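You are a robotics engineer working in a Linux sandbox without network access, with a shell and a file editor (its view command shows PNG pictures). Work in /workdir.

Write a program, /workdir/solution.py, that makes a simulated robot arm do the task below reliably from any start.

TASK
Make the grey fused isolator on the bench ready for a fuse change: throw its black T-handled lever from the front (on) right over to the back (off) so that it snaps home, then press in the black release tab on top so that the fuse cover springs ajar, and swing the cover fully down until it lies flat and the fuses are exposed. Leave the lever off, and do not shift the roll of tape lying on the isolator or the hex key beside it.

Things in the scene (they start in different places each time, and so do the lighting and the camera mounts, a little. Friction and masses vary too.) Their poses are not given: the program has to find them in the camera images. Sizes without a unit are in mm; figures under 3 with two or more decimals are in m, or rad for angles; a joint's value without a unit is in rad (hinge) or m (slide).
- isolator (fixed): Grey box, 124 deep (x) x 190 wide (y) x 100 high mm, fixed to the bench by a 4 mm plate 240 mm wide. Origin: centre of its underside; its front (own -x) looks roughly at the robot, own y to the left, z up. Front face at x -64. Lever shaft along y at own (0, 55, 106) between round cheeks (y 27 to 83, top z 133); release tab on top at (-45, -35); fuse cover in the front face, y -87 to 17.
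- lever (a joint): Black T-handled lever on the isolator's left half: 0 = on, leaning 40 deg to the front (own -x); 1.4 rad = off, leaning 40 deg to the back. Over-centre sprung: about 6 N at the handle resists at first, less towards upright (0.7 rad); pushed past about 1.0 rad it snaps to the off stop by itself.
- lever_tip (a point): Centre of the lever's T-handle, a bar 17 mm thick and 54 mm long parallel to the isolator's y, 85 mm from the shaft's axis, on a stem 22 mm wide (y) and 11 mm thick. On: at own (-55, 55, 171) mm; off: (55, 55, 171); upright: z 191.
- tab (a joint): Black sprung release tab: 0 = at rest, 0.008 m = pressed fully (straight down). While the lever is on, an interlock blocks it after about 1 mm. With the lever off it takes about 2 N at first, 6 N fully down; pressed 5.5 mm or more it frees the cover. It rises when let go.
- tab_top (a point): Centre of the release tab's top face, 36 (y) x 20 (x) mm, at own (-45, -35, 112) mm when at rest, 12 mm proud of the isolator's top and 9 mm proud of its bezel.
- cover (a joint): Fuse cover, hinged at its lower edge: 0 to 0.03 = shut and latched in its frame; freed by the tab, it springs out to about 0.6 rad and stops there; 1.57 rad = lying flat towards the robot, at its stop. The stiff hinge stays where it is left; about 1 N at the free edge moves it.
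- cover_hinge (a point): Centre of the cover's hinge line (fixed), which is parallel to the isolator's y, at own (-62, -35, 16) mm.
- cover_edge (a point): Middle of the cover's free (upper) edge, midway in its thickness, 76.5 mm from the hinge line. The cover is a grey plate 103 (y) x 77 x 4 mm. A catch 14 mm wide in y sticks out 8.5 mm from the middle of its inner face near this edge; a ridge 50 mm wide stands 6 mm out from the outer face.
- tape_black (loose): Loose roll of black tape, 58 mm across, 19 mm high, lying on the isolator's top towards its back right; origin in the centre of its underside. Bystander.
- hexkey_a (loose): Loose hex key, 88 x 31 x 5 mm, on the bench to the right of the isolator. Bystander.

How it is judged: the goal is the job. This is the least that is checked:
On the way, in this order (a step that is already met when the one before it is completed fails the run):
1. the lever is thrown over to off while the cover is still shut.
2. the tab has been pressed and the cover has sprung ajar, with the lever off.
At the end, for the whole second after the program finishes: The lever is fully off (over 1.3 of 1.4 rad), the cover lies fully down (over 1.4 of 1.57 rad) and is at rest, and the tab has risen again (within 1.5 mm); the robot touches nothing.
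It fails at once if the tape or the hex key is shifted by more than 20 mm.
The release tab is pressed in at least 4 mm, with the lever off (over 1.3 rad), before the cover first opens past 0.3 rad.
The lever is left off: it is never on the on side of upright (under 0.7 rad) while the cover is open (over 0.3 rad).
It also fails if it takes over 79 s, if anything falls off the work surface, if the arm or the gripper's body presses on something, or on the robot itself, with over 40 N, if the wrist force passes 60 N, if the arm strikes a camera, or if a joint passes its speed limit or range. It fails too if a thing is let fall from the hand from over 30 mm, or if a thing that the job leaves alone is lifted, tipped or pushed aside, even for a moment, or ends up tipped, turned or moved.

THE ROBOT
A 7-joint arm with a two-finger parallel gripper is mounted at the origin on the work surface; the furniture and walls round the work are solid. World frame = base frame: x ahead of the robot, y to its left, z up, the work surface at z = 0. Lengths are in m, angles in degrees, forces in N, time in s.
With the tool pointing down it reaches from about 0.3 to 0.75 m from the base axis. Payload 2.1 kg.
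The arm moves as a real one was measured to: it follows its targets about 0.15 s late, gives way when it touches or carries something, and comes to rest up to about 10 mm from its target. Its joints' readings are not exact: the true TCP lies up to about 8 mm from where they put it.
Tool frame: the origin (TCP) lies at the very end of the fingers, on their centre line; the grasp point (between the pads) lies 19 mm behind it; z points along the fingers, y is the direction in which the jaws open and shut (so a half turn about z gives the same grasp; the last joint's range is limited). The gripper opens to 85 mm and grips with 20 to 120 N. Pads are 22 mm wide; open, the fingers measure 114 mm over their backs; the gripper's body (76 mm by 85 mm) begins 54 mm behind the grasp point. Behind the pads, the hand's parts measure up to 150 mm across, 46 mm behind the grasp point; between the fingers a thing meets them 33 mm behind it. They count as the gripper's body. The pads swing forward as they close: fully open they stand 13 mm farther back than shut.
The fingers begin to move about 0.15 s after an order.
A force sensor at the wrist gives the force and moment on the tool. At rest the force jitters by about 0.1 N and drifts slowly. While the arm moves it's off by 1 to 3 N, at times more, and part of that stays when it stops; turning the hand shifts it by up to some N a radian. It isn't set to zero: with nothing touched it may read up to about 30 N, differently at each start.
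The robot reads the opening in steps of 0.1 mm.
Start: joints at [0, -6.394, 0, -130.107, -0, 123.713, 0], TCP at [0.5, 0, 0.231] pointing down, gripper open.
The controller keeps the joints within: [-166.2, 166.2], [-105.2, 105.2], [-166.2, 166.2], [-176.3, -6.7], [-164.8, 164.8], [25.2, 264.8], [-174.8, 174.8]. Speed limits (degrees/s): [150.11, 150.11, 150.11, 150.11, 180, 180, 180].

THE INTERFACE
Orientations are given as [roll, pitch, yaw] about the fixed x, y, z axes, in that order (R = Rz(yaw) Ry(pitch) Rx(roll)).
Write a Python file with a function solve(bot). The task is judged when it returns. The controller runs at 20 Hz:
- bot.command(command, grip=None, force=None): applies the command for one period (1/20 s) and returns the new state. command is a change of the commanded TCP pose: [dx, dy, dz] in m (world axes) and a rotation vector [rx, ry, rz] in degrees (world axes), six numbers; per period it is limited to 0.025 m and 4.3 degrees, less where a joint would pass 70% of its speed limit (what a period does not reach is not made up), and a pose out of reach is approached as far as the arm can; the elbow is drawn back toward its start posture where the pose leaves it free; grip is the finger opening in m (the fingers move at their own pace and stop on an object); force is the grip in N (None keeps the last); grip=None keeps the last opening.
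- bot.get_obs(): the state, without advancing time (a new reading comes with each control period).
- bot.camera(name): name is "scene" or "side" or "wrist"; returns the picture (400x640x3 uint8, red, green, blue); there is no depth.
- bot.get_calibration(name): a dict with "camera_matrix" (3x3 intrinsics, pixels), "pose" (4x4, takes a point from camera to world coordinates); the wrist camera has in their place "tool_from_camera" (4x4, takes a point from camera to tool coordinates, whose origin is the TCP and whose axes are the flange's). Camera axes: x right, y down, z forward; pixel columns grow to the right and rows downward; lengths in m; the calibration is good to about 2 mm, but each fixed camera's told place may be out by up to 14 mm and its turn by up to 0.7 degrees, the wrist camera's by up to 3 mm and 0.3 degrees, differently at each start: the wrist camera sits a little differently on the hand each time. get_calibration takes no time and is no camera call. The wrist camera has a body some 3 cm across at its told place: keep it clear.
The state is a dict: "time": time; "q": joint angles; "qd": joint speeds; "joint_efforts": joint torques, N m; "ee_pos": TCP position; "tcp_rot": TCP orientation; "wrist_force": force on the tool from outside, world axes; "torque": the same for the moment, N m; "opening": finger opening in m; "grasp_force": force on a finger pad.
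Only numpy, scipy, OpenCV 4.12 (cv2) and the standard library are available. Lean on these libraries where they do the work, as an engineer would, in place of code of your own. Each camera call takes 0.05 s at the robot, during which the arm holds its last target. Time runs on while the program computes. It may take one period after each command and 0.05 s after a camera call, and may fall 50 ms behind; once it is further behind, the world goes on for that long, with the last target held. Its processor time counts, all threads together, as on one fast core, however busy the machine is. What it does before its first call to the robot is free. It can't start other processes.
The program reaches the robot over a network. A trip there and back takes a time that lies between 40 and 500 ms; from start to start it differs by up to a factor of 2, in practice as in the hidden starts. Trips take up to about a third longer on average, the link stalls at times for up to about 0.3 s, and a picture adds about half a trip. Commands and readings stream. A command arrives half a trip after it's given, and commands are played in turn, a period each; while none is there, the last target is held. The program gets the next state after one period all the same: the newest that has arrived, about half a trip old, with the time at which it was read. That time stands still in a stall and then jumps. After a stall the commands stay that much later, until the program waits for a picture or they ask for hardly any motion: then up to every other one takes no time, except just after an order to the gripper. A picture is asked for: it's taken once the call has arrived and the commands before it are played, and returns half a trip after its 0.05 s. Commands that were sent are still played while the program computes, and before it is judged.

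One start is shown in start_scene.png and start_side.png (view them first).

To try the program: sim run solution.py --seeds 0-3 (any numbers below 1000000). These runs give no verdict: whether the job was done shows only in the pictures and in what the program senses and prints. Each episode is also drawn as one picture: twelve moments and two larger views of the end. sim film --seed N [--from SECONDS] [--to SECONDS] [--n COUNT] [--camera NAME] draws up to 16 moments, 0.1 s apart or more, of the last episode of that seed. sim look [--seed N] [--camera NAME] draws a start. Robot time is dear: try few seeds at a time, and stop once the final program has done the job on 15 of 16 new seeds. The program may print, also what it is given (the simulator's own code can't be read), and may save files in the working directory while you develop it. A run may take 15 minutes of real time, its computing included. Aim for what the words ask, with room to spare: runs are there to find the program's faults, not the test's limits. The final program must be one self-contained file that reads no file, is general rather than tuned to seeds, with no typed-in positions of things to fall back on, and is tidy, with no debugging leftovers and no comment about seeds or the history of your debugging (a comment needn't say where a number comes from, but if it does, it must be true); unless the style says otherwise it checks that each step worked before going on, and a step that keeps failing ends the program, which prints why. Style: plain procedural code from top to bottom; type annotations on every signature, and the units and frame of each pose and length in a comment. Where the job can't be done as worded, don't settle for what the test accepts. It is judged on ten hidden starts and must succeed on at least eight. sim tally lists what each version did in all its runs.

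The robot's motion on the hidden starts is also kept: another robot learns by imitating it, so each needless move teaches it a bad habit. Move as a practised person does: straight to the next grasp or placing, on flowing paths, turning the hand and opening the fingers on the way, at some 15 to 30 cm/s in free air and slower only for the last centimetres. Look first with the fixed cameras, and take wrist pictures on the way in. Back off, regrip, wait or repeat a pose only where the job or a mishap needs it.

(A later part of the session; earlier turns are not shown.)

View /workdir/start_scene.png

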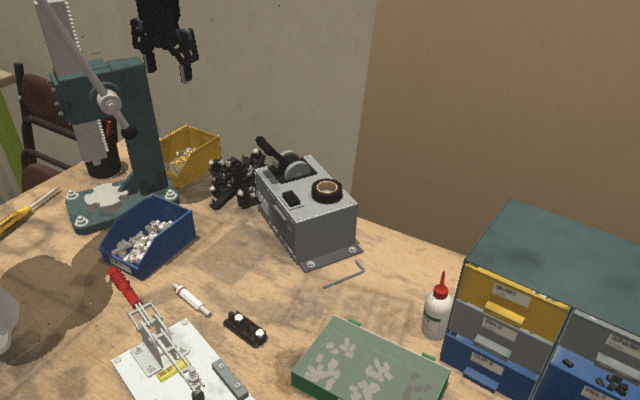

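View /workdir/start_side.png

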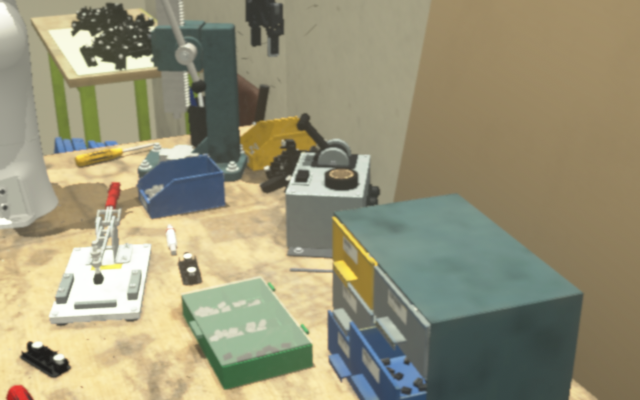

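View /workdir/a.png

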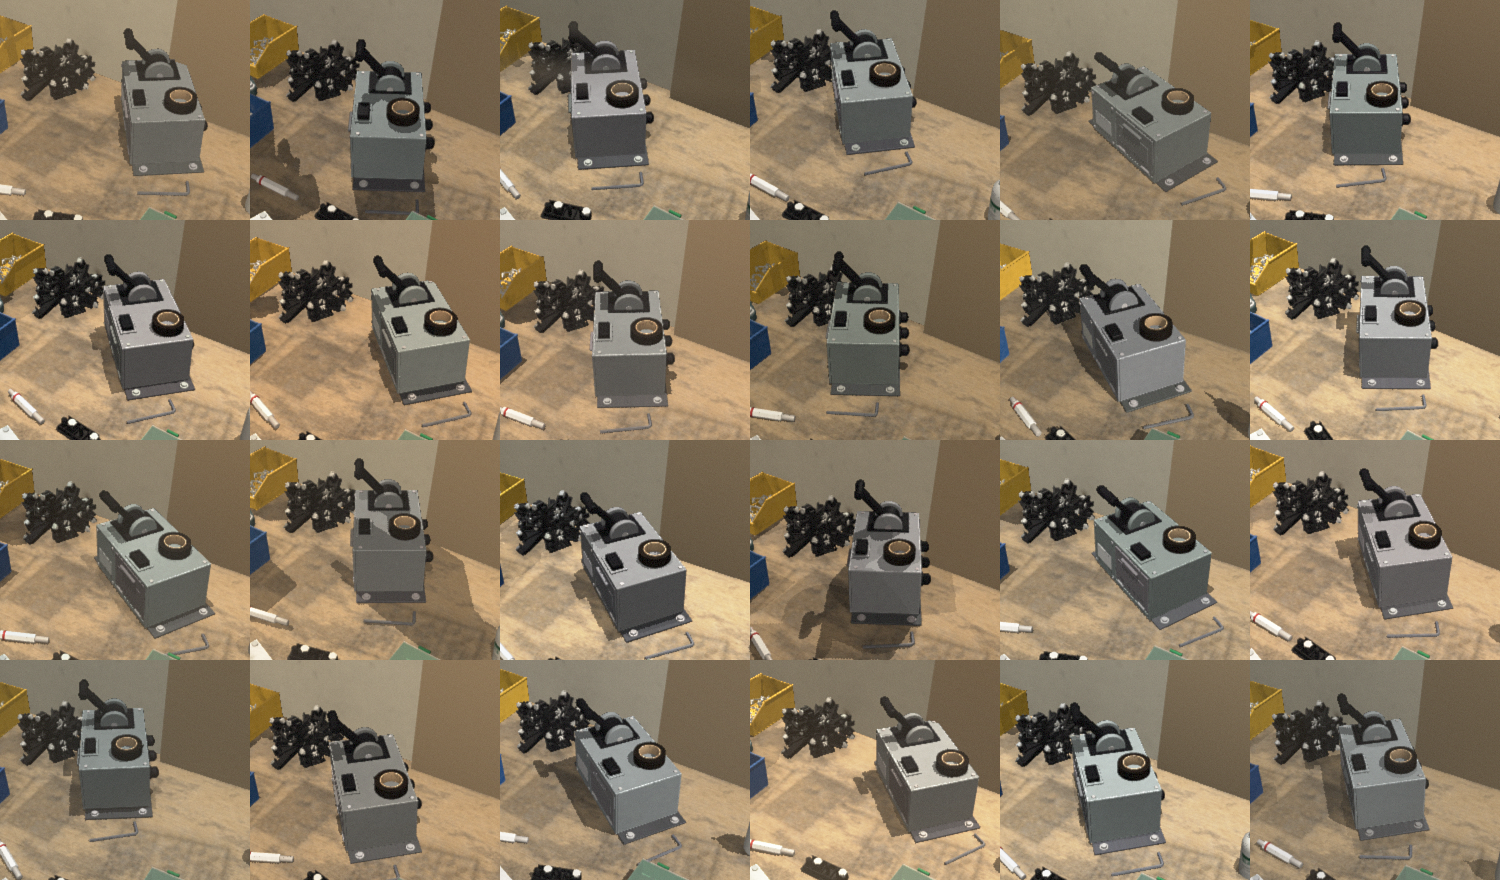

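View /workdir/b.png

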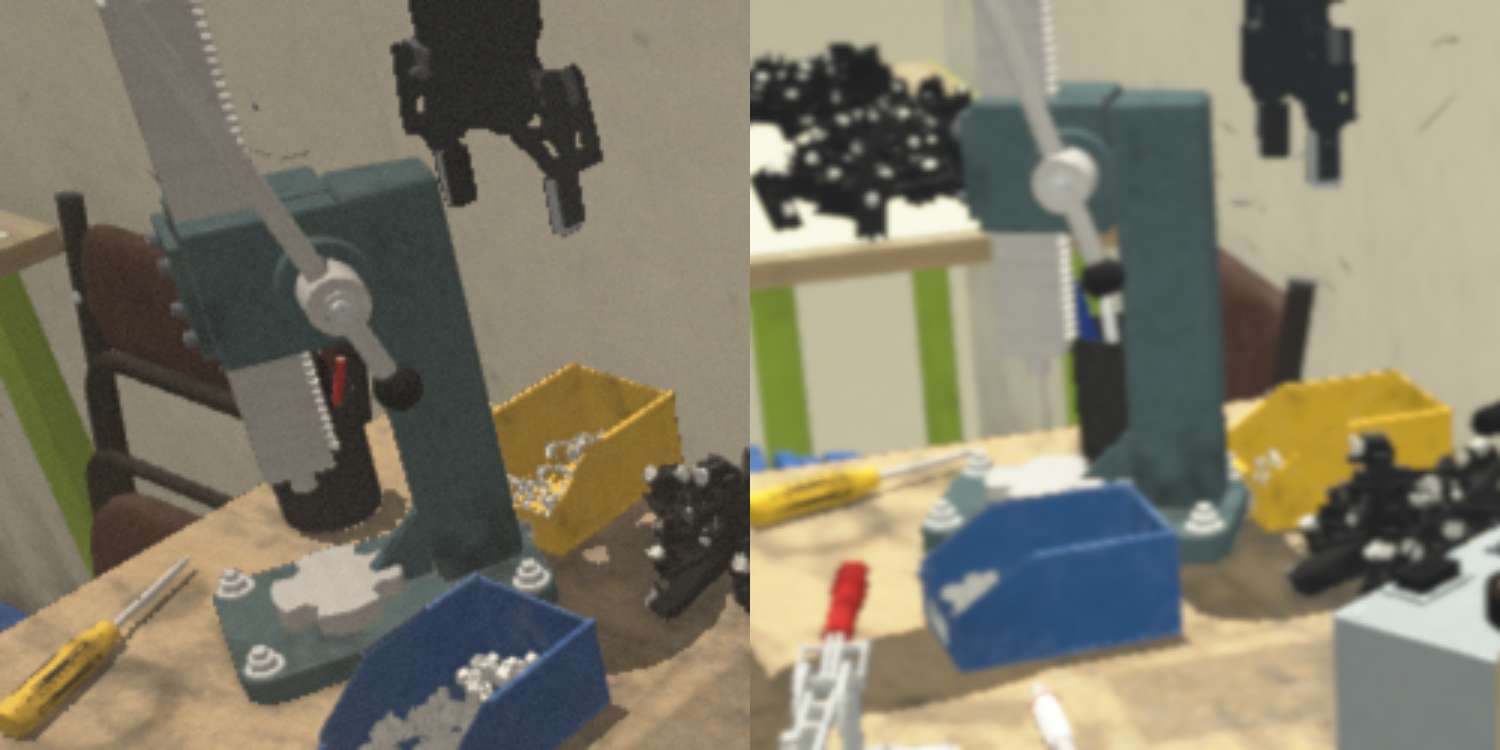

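```bash
cd /workdir; cat > v4.py <<'E'
import pickle,glob,cv2,numpy as np
d=pickle.load(open(sorted(glob.glob('data/p*.pkl'))[1],'rb'))
P=[d[n+'_cal']['camera_matrix']@np.linalg.inv(d[n+'_cal']['pose'])[:3] for n in('scene','side')]
for n,a,b in [('corner',(145,60),(232.7,32.7)),('hub',(112,101),(184,61)),('ball',(133,129),(197,92)),('finger',(188,77),(271,61)),('bluebin',(198,207),(222,177))]:
    X=cv2.triangulatePoints(P[0],P[1],np.array(a,float),np.array(b,float));print(n,(X[:3]/X[3]).ravel().round(3))
ims=[cv2.imread(f).astype('f4') for f in sorted(glob.glob('looks/s*.png'))]
o=[]
for im in ims[:12]:
    im=cv2.GaussianBlur(im,(0,0),1)
    w=(im[...,2]-im[...,0])/(im.sum(-1)+10)
    o.append(np.vstack([np.clip(w*800+50,0,255)[110:330,190:440],np.clip(im.mean(-1)*2,0,255)[110:330,190:440]]))
cv2.imwrite('a.png',np.vstack([np.hstack(o[:6]),np.hstack(o[6:])]))
E
python3 v4.py
```

View /workdir/a.png

```text
corner [ 0.428 -0.02   0.296]
hub [ 0.328 -0.03   0.257]
ball [ 0.346 -0.041  0.197]
finger [ 0.492 -0.05   0.241]
bluebin [ 0.346 -0.164  0.068]
[ WARN:0@0.727] global loadsave.cpp:1063 imwrite_ Unsupported depth image for selected encoder is fallbacked to CV_8U.
```

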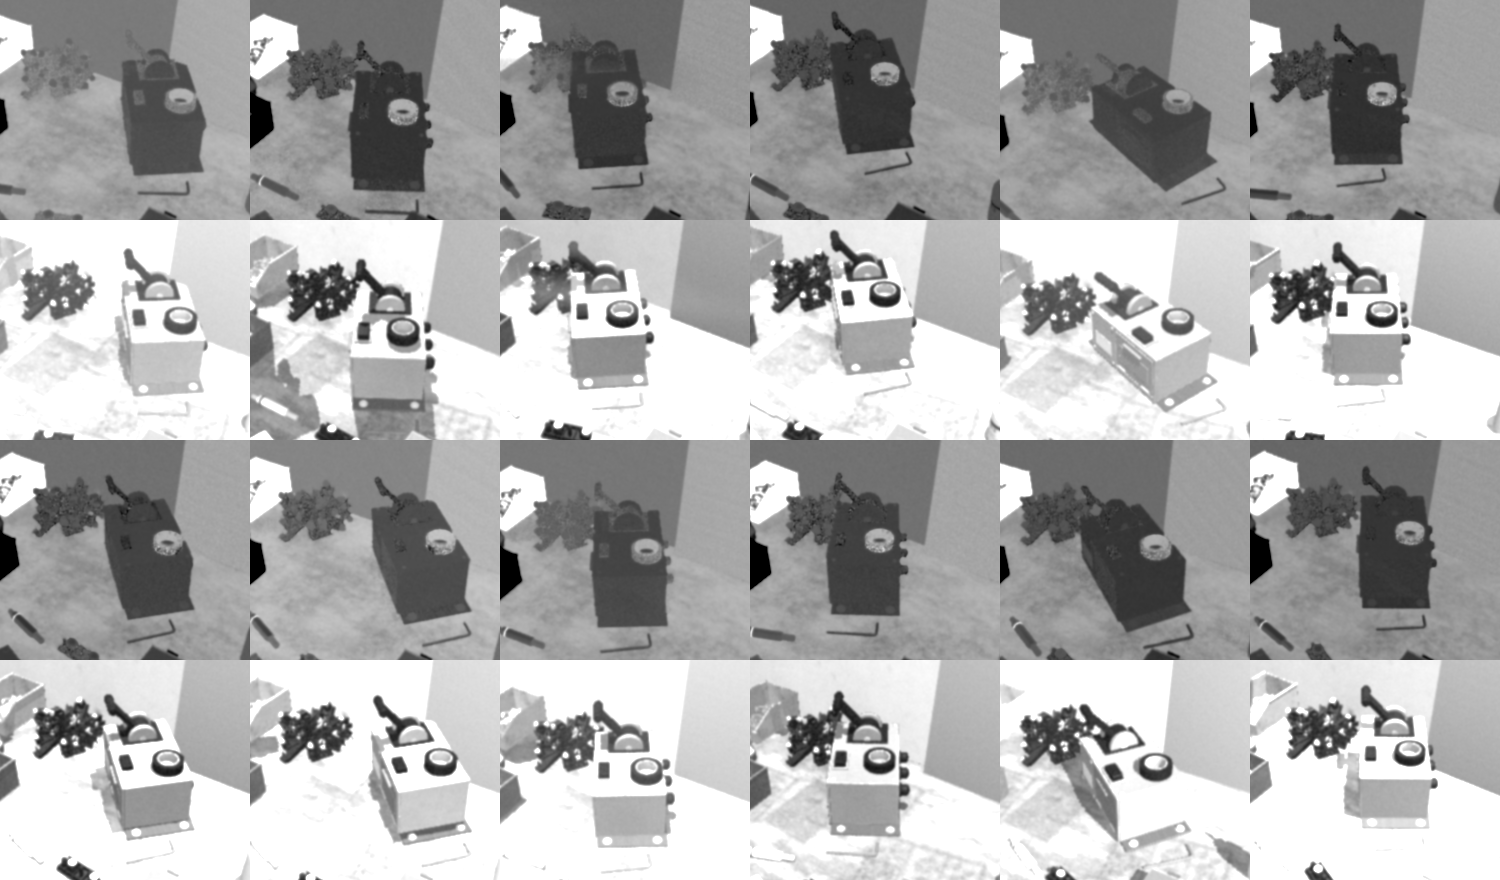

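```bash
cd /workdir; cat > vis.py <<'E'
import numpy as np, cv2
from scipy.spatial.transform import Rotation
def grid(xs,ys,zs): return np.stack(np.meshgrid(xs,ys,zs,indexing='ij'),-1).reshape(-1,3)
def feats(img,s):
    im=cv2.GaussianBlur(img.astype('f4'),(0,0),s)
    t=im.sum(-1)
    return (im[...,0]-im[...,2])/(t+10), np.log(t/3+5)
def frame(p):
    T=np.eye(4);T[:3,:3]=Rotation.from_euler('z',p[2]).as_matrix();T[:2,3]=p[:2];return T
def proj(P,X):
    h=X@P[:,:3].T+P[:,3];return h[...,:2]/h[...,2:]
BODY=np.vstack([grid([-52,0,52],[-85,-40,0,85],[95]),grid([-52,52],[-85,0],[12,55]),grid([-50,50],[-108],[4])])/1e3
BENCH=np.vstack([grid([-80],[-110,-70,-30,10],[0]),grid([-50,0,50],[-135],[0]),grid([85],[-110,-85],[0]),grid([85],[-80,-30,20],[110])])/1e3
BLACK=np.vstack([grid([-45],[-45,-35,-25],[110]),[[-55,55,171],[-55,40,171],[-42,55,156],[-30,55,142],[-33,28,102],[33,28,102]]])/1e3
TOP=np.vstack([grid([-45],[-80,-68,3],[100]),grid([-20],[-35,5],[100]),grid([10,45],[8],[100]),[[0,27,118]]])/1e3
def scores(P,maps,poses):
    c,s=np.cos(poses[:,2:]),np.sin(poses[:,2:]);out=0
    for pts,m,w in((BODY,0,-1),(BENCH,0,1),(BLACK,1,-1),(TOP,1,1)):
        pts=pts.astype('f4')
        X=np.stack([poses[:,:1]+c*pts[:,0]-s*pts[:,1],poses[:,1:2]+s*pts[:,0]+c*pts[:,1],0*c+pts[:,2]],-1)
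        uv=proj(P,X).astype('f4')
        out=out+w*cv2.remap(maps[m],uv,None,cv2.INTER_LINEAR,borderValue=float(w<0)).mean(1)
    return out
def coarse(img,P):
    W,L=feats(img,2)
    maps=[np.clip((W+.01)/.12,0,1),np.clip((L-np.median(L)+1.0)/.8,0,1)]
    g=grid(np.arange(.2,.75,.015),np.arange(-.7,.7,.015),np.radians(np.arange(-40,41,10)))
    r=np.hypot(g[:,0],g[:,1]);g=g[(r>.35)&(r<.75)]
    g[:,2]+=np.arctan2(g[:,1],g[:,0])
    s=scores(P,maps,g)
    seeds=g[np.argsort(-s)[:10]]
    d=grid(*[np.linspace(-1,1,7)]*3)*[.012,.012,.12]
    g2=(seeds[:,None]+d).reshape(-1,3);s2=scores(P,maps,g2)
    b=g2[s2.argmax()]
    far=np.hypot(*(g[:,:2]-b[:2]).T)>.06
    return b,s2.max(),s[far].max(),len(g)
def draw(im,P,T,k=1):
    c=grid([-.062,.062],[-.095,.095],[0,.1]);uv=(proj(P@T,c)+.5)*k
    for i in range(8):
        for j in (1,2,4):
            if not i&j: cv2.line(im,tuple(uv[i].astype(int)),tuple(uv[i|j].astype(int)),(0,255,0))
if __name__=='__main__':
    import pickle,glob,time
    ds=[pickle.load(open(f,'rb')) for f in sorted(glob.glob('data/p*.pkl'))]
    Pm=lambda c:c['camera_matrix']@np.linalg.inv(c['pose'])[:3]
    it=[(d['scene'],Pm(d['scene_cal'])) for d in ds]+[(cv2.imread(f)[...,::-1],Pm(ds[2]['scene_cal'])) for f in sorted(glob.glob('looks/s*'))]
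    o=[]
    for im,P in it:
        t=time.process_time();b,s,s2,n=coarse(im,P);print(b[:2].round(3),np.degrees(b[2]).round(),round(s,2),round(s2,2),n,round(time.process_time()-t,2))
        im=im[...,::-1].copy();draw(im,P,frame(b));o.append(im[110:330,190:440])
    cv2.imwrite('a.png',np.vstack([np.hstack(o[i:i+7]) for i in range(0,28,7)]))
E
python3 vis.py
```

View /workdir/a.png

```text
[ 0.47  -0.307] -18.0 1.49 0.88 21303 0.28
[ 0.485 -0.397] -58.0 1.36 0.65 21303 0.22
[ 0.44  -0.385] -56.0 1.72 0.78 21303 0.19
[ 0.433 -0.393] -32.0 1.58 0.86 21303 0.19
[ 0.477 -0.411] -54.0 1.18 0.59 21303 0.2
[ 0.425 -0.397] -59.0 1.6 0.87 21303 0.22
[ 0.436 -0.321] -52.0 1.4 0.89 21303 0.21
[ 0.493 -0.31 ] -47.0 1.64 1.02 21303 0.21
[ 0.44  -0.404] -20.0 1.28 0.79 21303 0.21
[ 0.452 -0.332] -58.0 1.7 0.92 21303 0.21
[ 0.458 -0.389] -46.0 1.48 0.83 21303 0.19
[ 0.474 -0.426] -42.0 1.46 0.85 21303 0.19
[ 0.417 -0.381] -57.0 1.38 0.79 21303 0.19
[ 0.429 -0.344] -61.0 1.56 0.87 21303 0.19
[ 0.425 -0.374] -36.0 1.73 0.94 21303 0.2
[ 0.473 -0.378] -57.0 1.55 0.94 21303 0.2
[ 0.432 -0.415] -30.0 1.24 0.78 21303 0.21
[ 0.482 -0.362] -58.0 1.44 0.79 21303 0.21
[ 0.406 -0.389] -33.0 1.65 0.98 21303 0.17
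[ 0.428 -0.389] -61.0 1.52 0.94 21303 0.16
[ 0.451 -0.4  ] -24.0 1.7 0.96 21303 0.16
[ 0.474 -0.393] -45.0 1.53 0.76 21303 0.16
[ 0.466 -0.318] -53.0 1.32 0.86 21303 0.19
[ 0.391 -0.378] -46.0 1.57 0.81 21303 0.2
[ 0.436 -0.362] -33.0 1.67 1.01 21303 0.19
[ 0.482 -0.434] -39.0 1.02 0.63 21303 0.18
[ 0.403 -0.359] -45.0 1.74 0.95 21303 0.21
[ 0.444 -0.363] -46.0 1.48 0.89 21303 0.21
```

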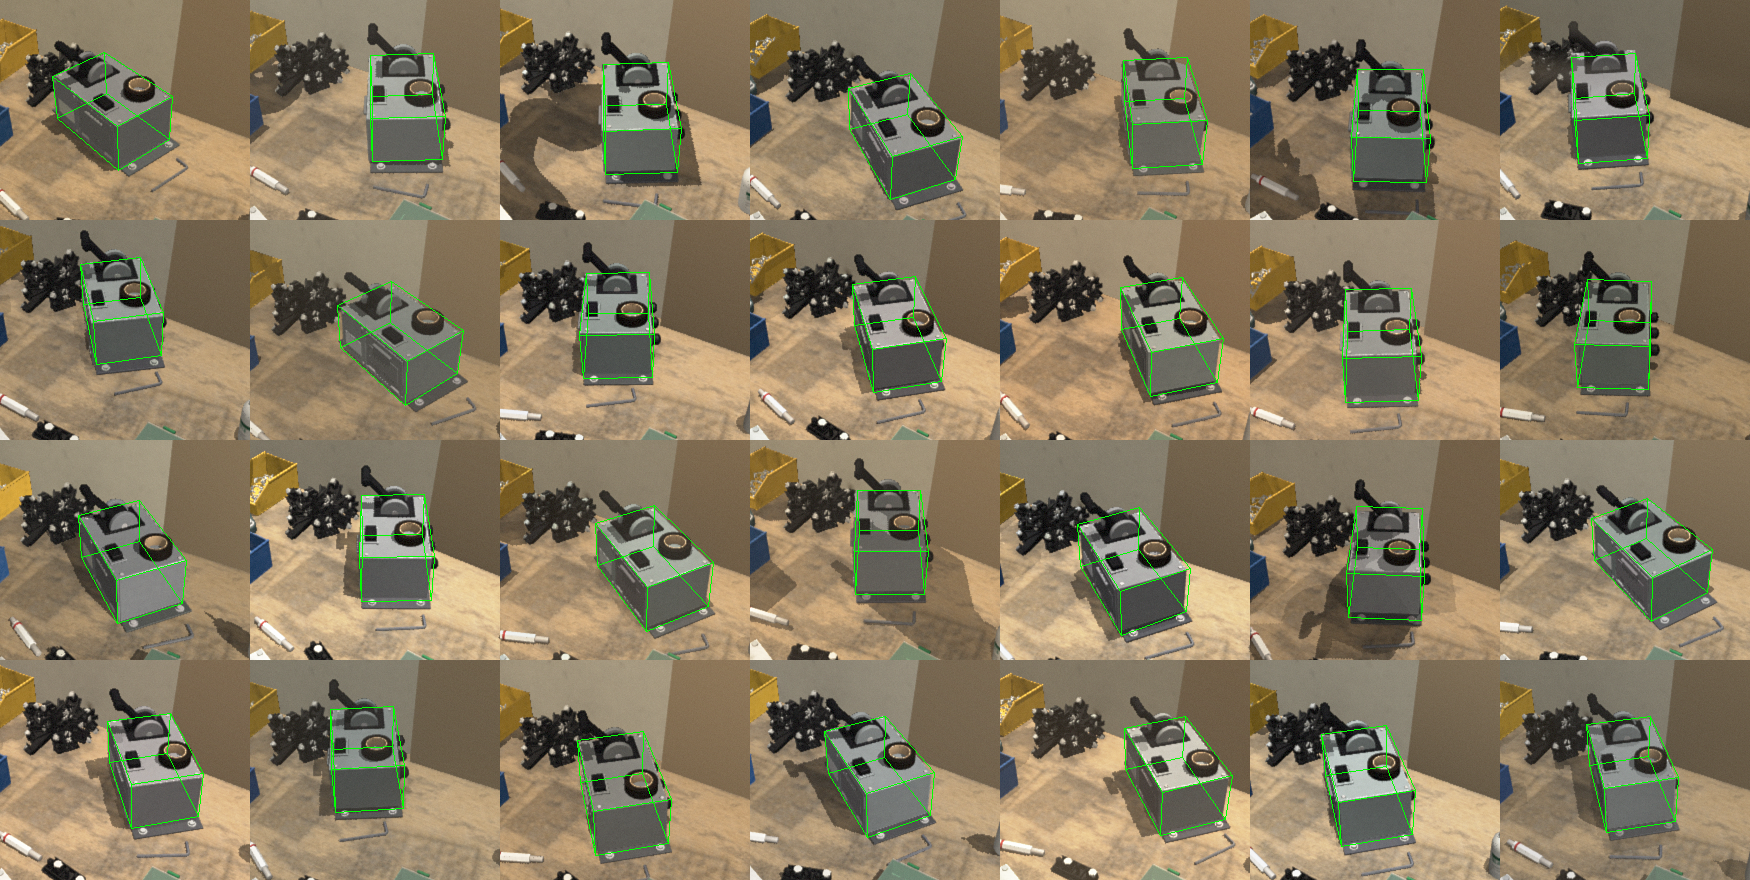

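```bash
cd /workdir; (sed '/^if __name__/,$d' vis.py; cat <<'E'
import pickle,time
def solve(bot):
    log=[];pics=[]
    def pic(n):
        a=bot.get_obs();im=bot.camera(n);pics.append((n,im,bot.get_calibration(n),bot.get_obs(),a));return im
    im=pic('scene');c=bot.get_calibration('scene')
    b,*_=coarse(im,c['camera_matrix']@np.linalg.inv(c['pose'])[:3]);T=frame(b)
    cur=np.r_[bot.get_obs()['ee_pos'],0.]
    def go(p,dur,via=None):
        nonlocal cur
        a=cur.copy();e=np.r_[(T@np.r_[np.array(p)/1e3,1])[:3],np.degrees(b[2])]
        m=(a+e)/2
        if via is not None:m[:3]=a[:3]+via
        n=int(dur*20)
        for i in range(1,n+1):
            u=i/n;u=u*u*(3-2*u);q=(1-u)**2*a+2*u*(1-u)*m+u*u*e;d=q-cur;cur=q
            log.append((cur.copy(),bot.command([*d[:3],0,0,d[3]],grip=0.)))
    def wait(n):
        for i in range(n):log.append((cur.copy(),bot.command([0]*6)))
    go([-105,55,215],1.6,np.array([0,-.13,0]));pic('wrist');wait(12);pic('wrist')
    go([-45,-35,150],1.2);pic('wrist');wait(12);pic('wrist');pic('side')
    pickle.dump((b,log,pics),open(f'data/w{time.time_ns()//10**8%10**6}.pkl','wb'))
E
) > probe2.py; sim run probe2.py --seeds 0-2; ls data
cat > v5.py <<'E'
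import pickle,glob,cv2,numpy as np
np.set_printoptions(precision=1,suppress=True,linewidth=150)
o=[]
for f in sorted(glob.glob('data/w*.pkl')):
    b,log,pics=pickle.load(open(f,'rb'))
    print(f,b)
    for c,s in log[::3]:print('%.2f'%s['time'],c[:3]*1e3,(s['ee_pos']-c[:3])*1e3,s['tcp_rot'],round(c[3],1),s['wrist_force'],s['opening'])
    for p in pics:print(p[0],p[4]['time'],p[3]['time'],p[3]['ee_pos']*1e3,p[3]['tcp_rot'])
    o.append(np.hstack([pics[i][1][...,::-1] for i in(1,2,4)]))
cv2.imwrite('a.png',np.vstack(o))
E
python3 v5.py
```

View /workdir/a.png

```text
seed 0: ran (7.81 s, 0.14 s of it while the program computed)
  peaks (forces smoothed over 0.04 s; joint_speed as a share of its limit): {'wrist_N': 1.08, 'joint_speed': 0.14}
seed 1: ran (7.42 s, 0.09 s of it while the program computed)
  peaks (forces smoothed over 0.04 s; joint_speed as a share of its limit): {'wrist_N': 1.0, 'joint_speed': 0.17}
seed 2: ran (7.87 s)
  peaks (forces smoothed over 0.04 s; joint_speed as a share of its limit): {'wrist_N': 0.97, 'joint_speed': 0.12}
seed 0 drawn, picture: /workdir/pics/film_7_0.png
seed 1 drawn, picture: /workdir/pics/film_7_1.png
seed 2 drawn, picture: /workdir/pics/film_7_2.png
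3 run
p0_77071.pkl
p1_86902.pkl
p2_72809.pkl
p3_24326.pkl
w172190.pkl
w172208.pkl
w172231.pkl
data/w172190.pkl [ 0.5 -0.4 -1. ]
0.47 [499.8  -0.7 231.3] [0.  0.8 0. ] [180.   0.   0.] -0.2 [  3.7   7.3 -12.2] 0.085386
0.62 [499.8 -11.2 231.2] [ 0.1 11.2  0. ] [180.   0.  -0.] -2.5 [  3.7   7.3 -12.3] 0.085386
0.77 [499.5 -32.2 231. ] [ 0.4 32.1  0.3] [180.   0.   0.] -7.2 [  3.7   7.3 -12.3] 0.085386
0.93 [498.6 -61.3 230.4] [ 1.3 58.5  0.9] [-180.     0.    -0.4] -13.6 [  3.7   8.3 -12.9] 0.069825
1.07 [496.8 -96.3 229.1] [ 2.7 78.5  2.1] [-179.9    0.    -3.1] -21.1 [  3.9   9.1 -12.1] 0.049077
1.22 [ 494.1 -134.7  227.2] [ 4.  93.7  4. ] [-179.7    0.    -7.3] -29.2 [  4.9   8.1 -13. ] 0.026866
1.38 [ 490.5 -173.8  224.6] [ 3.6 98.9  5.8] [-179.6    0.2  -14.3] -37.3 [  4.8   8.9 -12. ] 0.0011970000000000001
1.52 [ 486.3 -210.8  221.7] [  3.6 102.9   7.6] [-179.5    0.3  -21.2] -44.9 [  3.9   8.1 -12. ] 0.0
1.68 [ 482.2 -242.5  218.7] [ 3.4 95.   8.8] [-179.5    0.4  -29.5] -51.3 [  4.6   6.9 -12.5] 0.0
1.83 [ 478.8 -266.   216.4] [ 1.8 79.7  8.5] [-179.6    0.5  -37.4] -55.9 [  5.    6.7 -12.2] 0.0
1.99 [ 477.  -277.9  215.1] [-1.4 54.3  6.4] [-180.     0.5  -45. ] -58.3 [  5.3   6.5 -12.1] 0.0
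2.52 [ 476.9 -278.7  215. ] [-6.3  0.6 -0.4] [179.2   0.2 -57. ] -58.4 [  5.3   6.  -12.5] 0.0
2.69 [ 476.9 -278.7  215. ] [-6.   0.7 -0.1] [179.2   0.2 -57.3] -58.4 [  5.4   6.1 -12.4] 0.0
2.83 [ 476.9 -278.7  215. ] [-6.   0.7 -0.1] [179.2   0.2 -57.3] -58.4 [  5.3   6.  -12.4] 0.0
2.98 [ 476.9 -278.7  215. ] [-5.6  1.4 -0.1] [179.2   0.2 -57.3] -58.4 [  5.4   6.  -12.3] 0.0
3.52 [ 476.  -280.7  213.7] [-4.5  3.6  1. ] [179.3   0.3 -57.4] -58.4 [  5.5   6.  -12.4] 0.0
3.67 [ 471.8 -289.8  207.7] [-0.3 12.8  7.1] [179.3   0.3 -57.4] -58.4 [  5.4   6.  -12.4] 0.0
3.83 [ 465.2 -304.2  198.1] [ 6.3 27.1 16.7] [179.3   0.3 -57.4] -58.4 [  5.6   6.2 -12.3] 0.0
3.98 [ 457.1 -321.7  186.6] [12.1 41.2 27. ] [179.2   0.4 -57.8] -58.4 [  5.6   6.5 -12. ] 0.0
4.13 [ 448.7 -340.   174.5] [14.2 47.7 32.4] [179.    0.6 -58.7] -58.4 [  5.6   5.  -12.1] 0.0
4.28 [ 440.9 -356.8  163.4] [14.1 47.3 32.2] [178.7   0.6 -59. ] -58.4 [  5.6   6.1 -12.1] 0.0
4.41 [ 435.  -369.7  154.8] [12.7 44.7 29.9] [178.5   0.6 -59. ] -58.4 [  4.9   6.7 -12.1] 0.0
4.58 [ 431.9 -376.5  150.3] [ 5.4 31.1 19.9] [178.5   0.6 -59. ] -58.4 [  5.6   5.7 -12.7] 0.0
5.12 [ 431.6 -377.   150. ] [-7.3  2.6  0.6] [178.7   0.5 -58.8] -58.4 [  4.9   6.  -12.5] 0.0
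5.28 [ 431.6 -377.   150. ] [-6.5  2.8  1. ] [178.7   0.5 -58.8] -58.4 [  5.3   5.9 -12.3] 0.0
5.41 [ 431.6 -377.   150. ] [-6.4  2.9  1. ] [178.7   0.5 -58.8] -58.4 [  5.2   6.  -12.4] 0.0
5.56 [ 431.6 -377.   150. ] [-6.2  3.2  0.9] [178.8   0.5 -58.7] -58.4 [  5.4   6.  -12.2] 0.0
scene 0.0 0.2667 [499.8   0.  231.3] [-180.    0.    0.]
wrist 2.025 2.4417 [ 470.  -278.   214.7] [179.2   0.3 -56.7]
wrist 3.0333 3.4333 [ 471.6 -277.   214.8] [179.3   0.3 -57.4]
wrist 4.6333 5.025 [ 423.5 -374.3  150.3] [178.7   0.6 -58.9]
wrist 5.625 6.025 [ 425.9 -373.3  150.6] [179.    0.6 -58.7]
side 6.025 6.4 [ 426.  -373.3  150.6] [179.    0.6 -58.7]
data/w172208.pkl [ 0.5 -0.3 -0.3]
0.36 [499.8  -0.7 231.3] [-0.   0.7 -0. ] [180.   0.   0.] -0.1 [ 1.2 -6.9 -3.1] 0.085386
0.51 [499.6 -11.1 231.3] [ 0.2 11.1  0. ] [180.   0.   0.] -0.8 [ 1.1 -6.8 -3.1] 0.085386
0.68 [498.1 -31.3 231. ] [ 1.7 31.3  0.2] [-180.    0.   -0.] -2.1 [ 1.1 -6.7 -3.3] 0.084056
0.82 [493.7 -58.3 230.4] [ 6.1 54.6  0.8] [-180.     0.    -0.4] -4.1 [ 1.  -5.5 -3.4] 0.065037
0.97 [485.1 -89.  229.2] [14.3 67.6  2.1] [-179.8    0.    -2.1] -6.3 [ 1.9 -6.3 -3.4] 0.041363000000000004
1.10 [ 471.5 -120.7  227.2] [25.9 76.8  3.5] [-179.7    0.1   -3.7] -8.8 [ 0.3 -6.5 -3.1] 0.021546000000000003
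1.27 [ 453.5 -151.   224.6] [36.9 71.2  3.4] [-179.5    0.4   -6.3] -11.2 [ 1.5 -6.1 -2.4] 0.0
1.43 [ 432.9 -177.8  221.7] [46.9 65.5  2.4] [-179.5    0.9   -8.7] -13.5 [ 3.  -6.4 -3.8] 0.0
1.57 [ 412.6 -199.6  218.8] [50.8 55.5  2.1] [-179.5    1.4  -11.1] -15.4 [ 1.1 -6.3 -4.1] 0.0
1.73 [ 396.  -214.9  216.4] [46.1 42.6  2.3] [-179.5    1.8  -13.5] -16.8 [ 0.1 -7.5 -3.3] 0.0
1.88 [ 387.1 -222.4  215.1] [32.5 27.5  1.4] [-179.4    2.1  -15.6] -17.5 [ 0.8 -6.8 -2. ] 0.0
2.37 [ 386.4 -222.9  215. ] [ 0.   2.4 -2.1] [-179.2    1.6  -18.4] -17.5 [ 0.9 -6.9 -3.2] 0.0
2.52 [ 386.4 -222.9  215. ] [ 0.3  2.3 -2.1] [-179.2    1.5  -18.4] -17.5 [ 0.8 -7.  -3.2] 0.0
2.66 [ 386.4 -222.9  215. ] [ 0.4  2.5 -2.1] [-179.2    1.5  -18.3] -17.5 [ 0.8 -7.1 -3.2] 0.0
2.82 [ 386.4 -222.9  215. ] [ 0.7  3.  -2. ] [-179.2    1.5  -18.2] -17.5 [ 0.7 -7.  -3.1] 0.0
3.33 [ 387.  -225.   213.7] [-0.6  4.1 -0.6] [-179.6    1.6  -18.3] -17.5 [ 0.7 -7.  -3.2] 0.0
3.47 [ 389.8 -234.6  207.7] [-3.4 13.7  5.4] [-179.6    1.6  -18.3] -17.5 [ 0.8 -7.  -3.2] 0.0
3.62 [ 394.2 -249.9  198.1] [-7.8 28.2 14.9] [-179.6    1.5  -18.2] -17.5 [ 1.1 -6.8 -3.5] 0.0
3.77 [ 399.6 -268.4  186.6] [-13.8  41.4  25.7] [-179.7    1.   -18.2] -17.5 [ 0.8 -6.1 -2.9] 0.0
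3.90 [ 405.2 -287.7  174.5] [-19.3  51.3  32.7] [-179.9    0.6  -18.2] -17.5 [-0.1 -6.6 -3.1] 0.0
4.08 [ 410.4 -305.5  163.4] [-21.4  50.1  30.8] [179.6   0.4 -18.1] -17.5 [ 0.3 -6.3 -3.1] 0.0
4.21 [ 414.3 -319.1  154.8] [-20.7  45.9  28.4] [179.3   0.4 -18. ] -17.5 [ 1.1 -7.3 -3. ] 0.0
4.38 [ 416.4 -326.3  150.3] [-16.5  31.7  19.1] [179.3   0.6 -18. ] -17.5 [ 1.2 -7.4 -2.3] 0.0
4.88 [ 416.5 -326.8  150. ] [-5.7  1.7 -0.3] [179.3   1.  -17.9] -17.5 [ 0.9 -6.9 -3. ] 0.0
5.03 [ 416.5 -326.8  150. ] [-5.2  1.6  0.1] [179.3   1.  -17.9] -17.5 [ 0.7 -7.  -3. ] 0.0
5.15 [ 416.5 -326.8  150. ] [-5.1  1.7  0.1] [179.3   1.  -17.9] -17.5 [ 0.7 -7.1 -3. ] 0.0
5.33 [ 416.5 -326.8  150. ] [-4.8  2.1  0.1] [179.4   0.9 -17.8] -17.5 [ 0.6 -7.  -3. ] 0.0
scene 0.0 0.225 [499.8  -0.  231.3] [-180.    0.   -0.]
wrist 1.925 2.2667 [ 386.7 -220.8  212.8] [-179.2    1.7  -18.4]
wrist 2.85 3.225 [ 386.6 -220.8  213.1] [-179.5    1.6  -18.3]
wrist 4.425 4.7667 [ 409.8 -324.3  149.9] [179.4   1.  -18. ]
wrist 5.375 5.7 [ 411.7 -324.6  149.9] [179.4   0.9 -17.8]
side 5.7 6.0333 [ 411.8 -324.6  149.9] [179.5   0.9 -17.9]
data/w172231.pkl [ 0.4 -0.4 -1. ]
0.33 [499.8  -0.8 231.3] [0.  0.8 0. ] [180.   0.  -0.] -0.2 [ -0.3  -2.6 -10.5] 0.085386
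0.47 [499.7 -11.2 231.2] [ 0.2 11.2  0. ] [-180.    0.   -0.] -2.4 [ -0.3  -2.7 -10.5] 0.085386
0.62 [498.7 -32.  231. ] [ 1.1 32.   0.2] [180.   0.  -0.] -6.8 [ -0.3  -2.7 -10.5] 0.085386
0.76 [495.9 -60.7 230.4] [ 4.  59.5  0.9] [-180.     0.    -0.1] -12.9 [ -0.2  -2.  -10.5] 0.07315
0.93 [490.3 -94.8 229.1] [ 9.4 80.3  2.1] [-179.9    0.    -2.3] -20.1 [ -0.3  -1.8 -10. ] 0.049077
1.07 [ 481.5 -131.8  227.2] [16.8 92.1  4. ] [-179.7    0.    -6.8] -27.9 [ -0.3  -2.8 -10.3] 0.025536000000000003
1.23 [ 469.9 -169.1  224.6] [24.6 97.7  6.2] [-179.6    0.1  -12.9] -35.6 [ -0.8  -3.6 -10.4] 0.002128
1.38 [ 456.5 -204.   221.7] [30.5 97.6  8. ] [-179.4    0.3  -20.1] -42.8 [ -0.3  -3.6 -11.5] 0.0
1.51 [ 443.3 -233.7  218.7] [34.2 94.3  9.3] [-179.4    0.5  -26.9] -48.9 [  0.3  -2.9 -11.5] 0.0
1.68 [ 432.6 -255.5  216.4] [30.  75.5  8.9] [-179.5    0.9  -35.4] -53.4 [ -0.   -2.9 -10.9] 0.0
1.82 [ 426.8 -266.5  215.1] [21.2 53.9  7.3] [-179.6    1.2  -42.4] -55.6 [  0.2  -3.1 -11.5] 0.0
2.40 [ 426.4 -267.2  215. ] [-3.6  4.1  1.2] [-179.8    1.3  -54.9] -55.8 [ -0.8  -2.8 -10.4] 0.0
2.56 [ 426.4 -267.2  215. ] [-3.4  4.3  1.2] [-179.8    1.3  -55. ] -55.8 [ -0.7  -3.  -10.5] 0.0
2.71 [ 426.4 -267.2  215. ] [-3.4  4.4  1.2] [-179.8    1.3  -55.1] -55.8 [ -0.7  -2.9 -10.6] 0.0
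2.84 [ 426.4 -267.2  215. ] [-3.1  4.9  1.2] [-179.8    1.3  -55. ] -55.8 [ -0.7  -3.  -10.7] 0.0
3.44 [ 425.6 -269.2  213.7] [-2.3  6.7  2.8] [-179.9    1.2  -55. ] -55.8 [ -0.6  -3.  -10.5] 0.0
3.59 [ 421.8 -278.5  207.7] [ 1.4 16.   8.8] [-179.9    1.2  -55. ] -55.8 [ -0.6  -3.1 -10.6] 0.0
3.74 [ 415.9 -293.2  198.1] [ 7.3 30.5 18.3] [-179.9    1.2  -55.1] -55.8 [ -0.5  -2.9 -10.4] 0.0
3.90 [ 408.6 -311.1  186.6] [12.5 43.7 27.6] [-179.9    1.2  -55.6] -55.8 [-0.6 -2.2 -9.7] 0.0
4.04 [ 401.  -329.8  174.5] [15.1 51.4 32.6] [179.9   1.1 -56.4] -55.8 [  0.6  -2.9 -10.7] 0.0
4.19 [ 394.1 -346.9  163.4] [15.  52.4 32.7] [179.7   1.1 -56.6] -55.8 [ -0.9  -2.5 -10. ] 0.0
4.34 [ 388.8 -360.1  154.8] [12.4 48.1 29.4] [179.5   1.  -56.6] -55.8 [ -0.2  -2.8 -10.3] 0.0
4.47 [ 386.  -367.   150.3] [ 7.3 39.5 23.4] [179.3   0.8 -56.6] -55.8 [ -1.3  -2.2 -10.2] 0.0
5.10 [ 385.7 -367.5  150. ] [-6.3  2.9  0.6] [178.9   0.6 -56.1] -55.8 [ -0.5  -3.  -10.6] 0.0
5.25 [ 385.7 -367.5  150. ] [-6.   2.9  0.8] [178.9   0.6 -56.1] -55.8 [ -0.7  -3.  -10.5] 0.0
5.38 [ 385.7 -367.5  150. ] [-6.   2.9  0.8] [178.9   0.6 -56.1] -55.8 [ -0.8  -2.9 -10.5] 0.0
5.54 [ 385.7 -367.5  150. ] [-5.6  3.4  0.7] [178.9   0.6 -56.1] -55.8 [ -1.   -3.  -10.5] 0.0
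scene 0.0 0.2667 [499.8  -0.  231.3] [180.   0.   0.]
wrist 1.875 2.3167 [ 422.5 -263.5  216.2] [-179.7    1.3  -54.6]
wrist 2.9083 3.3417 [ 423.3 -262.5  216.5] [-179.9    1.2  -55. ]
wrist 4.5417 5.0083 [ 378.9 -364.4  150.2] [178.9   0.7 -56.2]
wrist 5.6083 6.025 [ 380.4 -363.9  150.6] [179.    0.6 -56.1]
side 6.025 6.45 [ 380.4 -363.9  150.6] [179.    0.6 -56.1]
```

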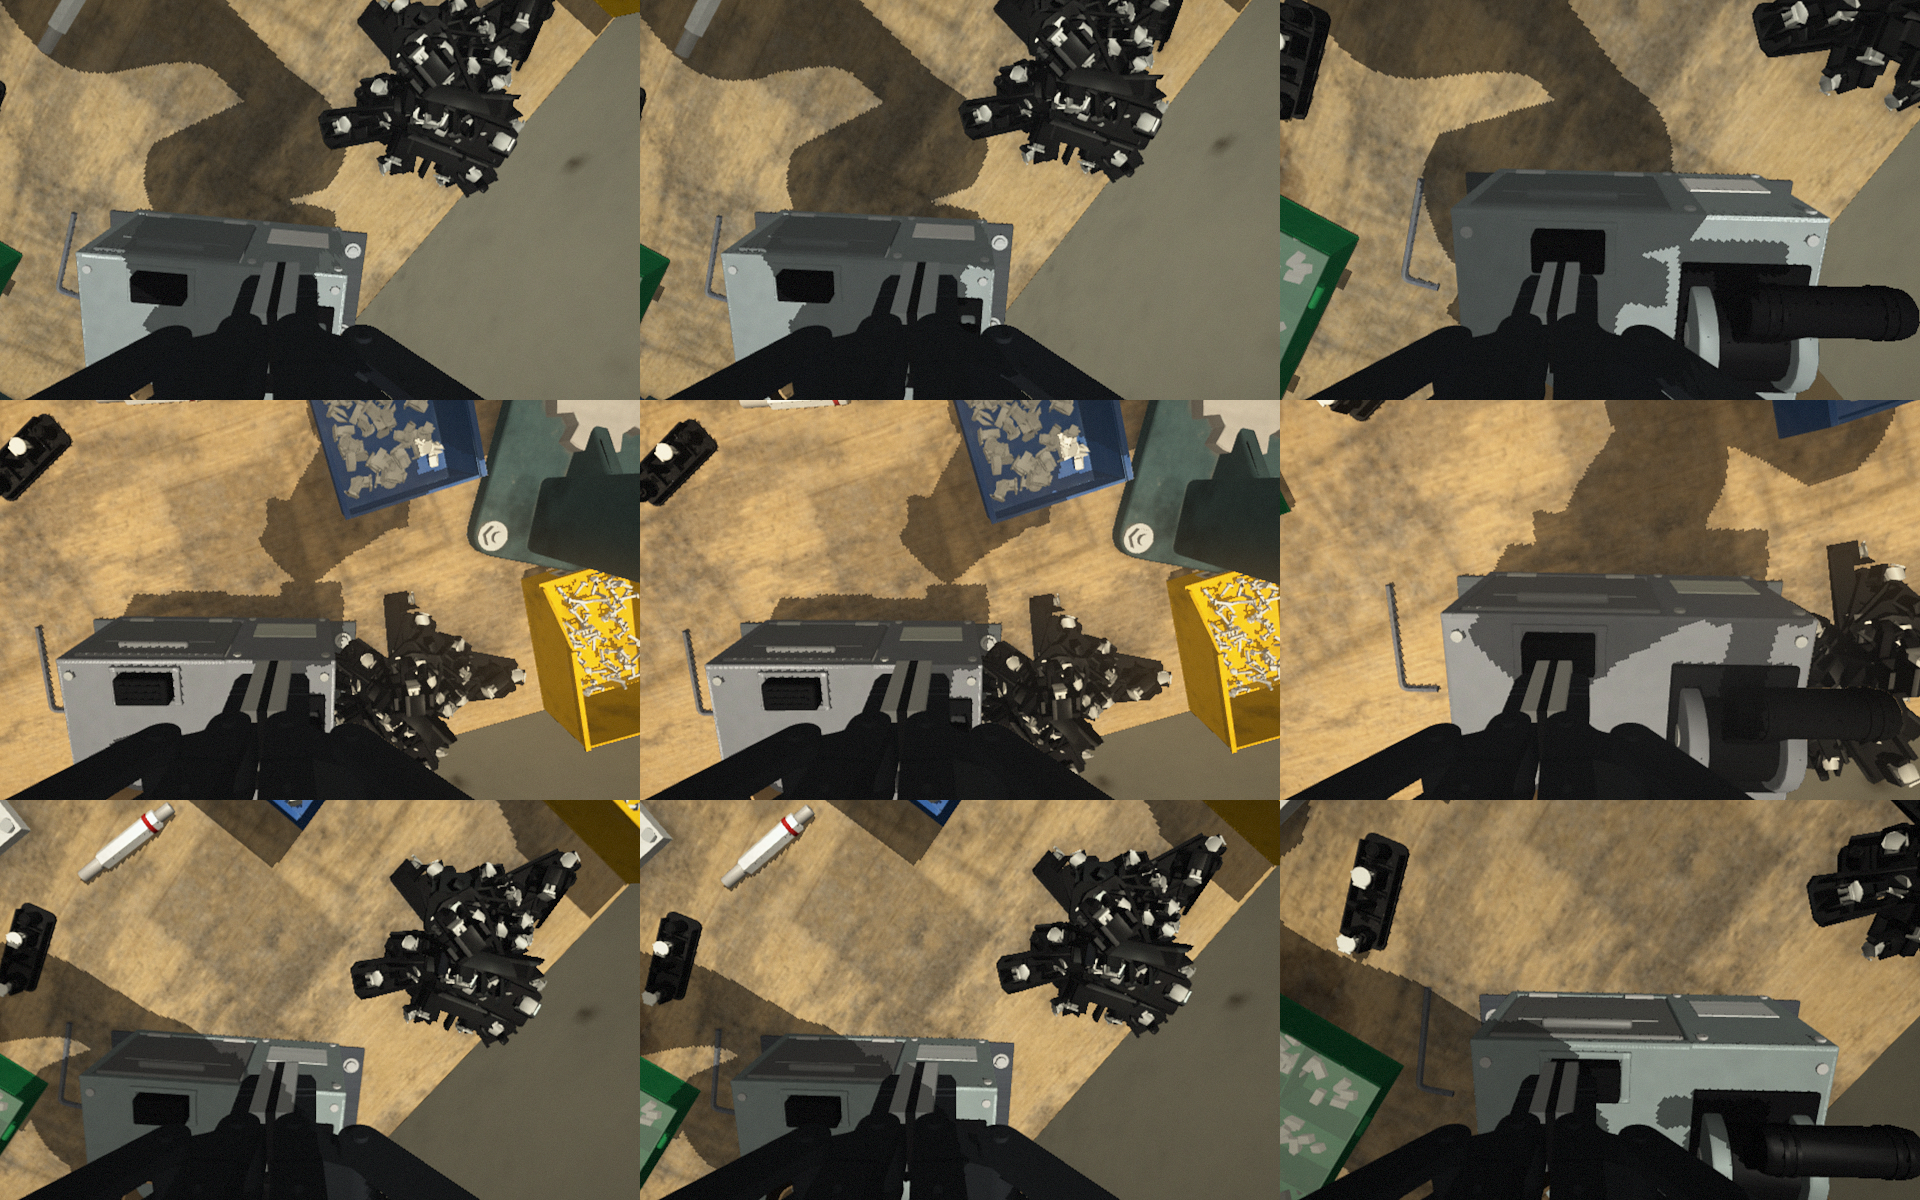

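```bash
cd /workdir; cat > v6.py <<'E'
import pickle,glob,cv2,numpy as np
from vis import *
o=[]
for f in sorted(glob.glob('data/w*.pkl')):
    b,log,pics=pickle.load(open(f,'rb'))
    im=pics[4][1]; W,L=feats(im,.8)
    g=((im[150:330,130:600,::-1]/255.)**.6*255).astype('u1')
    W,L=feats(pics[1][1],1)
    w=cv2.cvtColor(np.clip(W*800+50,0,255).astype('u1')[180:360,30:430],cv2.COLOR_GRAY2BGR)
    o.append(cv2.resize(np.hstack([g,w]),None,fx=2.3,fy=2.3,interpolation=cv2.INTER_CUBIC))
cv2.imwrite('a.png',np.vstack(o))
cv2.imwrite('b.png',np.hstack([pickle.load(open(f,'rb'))[2][5][1][...,::-1] for f in sorted(glob.glob('data/w*.pkl'))]))
E
python3 v6.py
```

View /workdir/a.png

View /workdir/b.png

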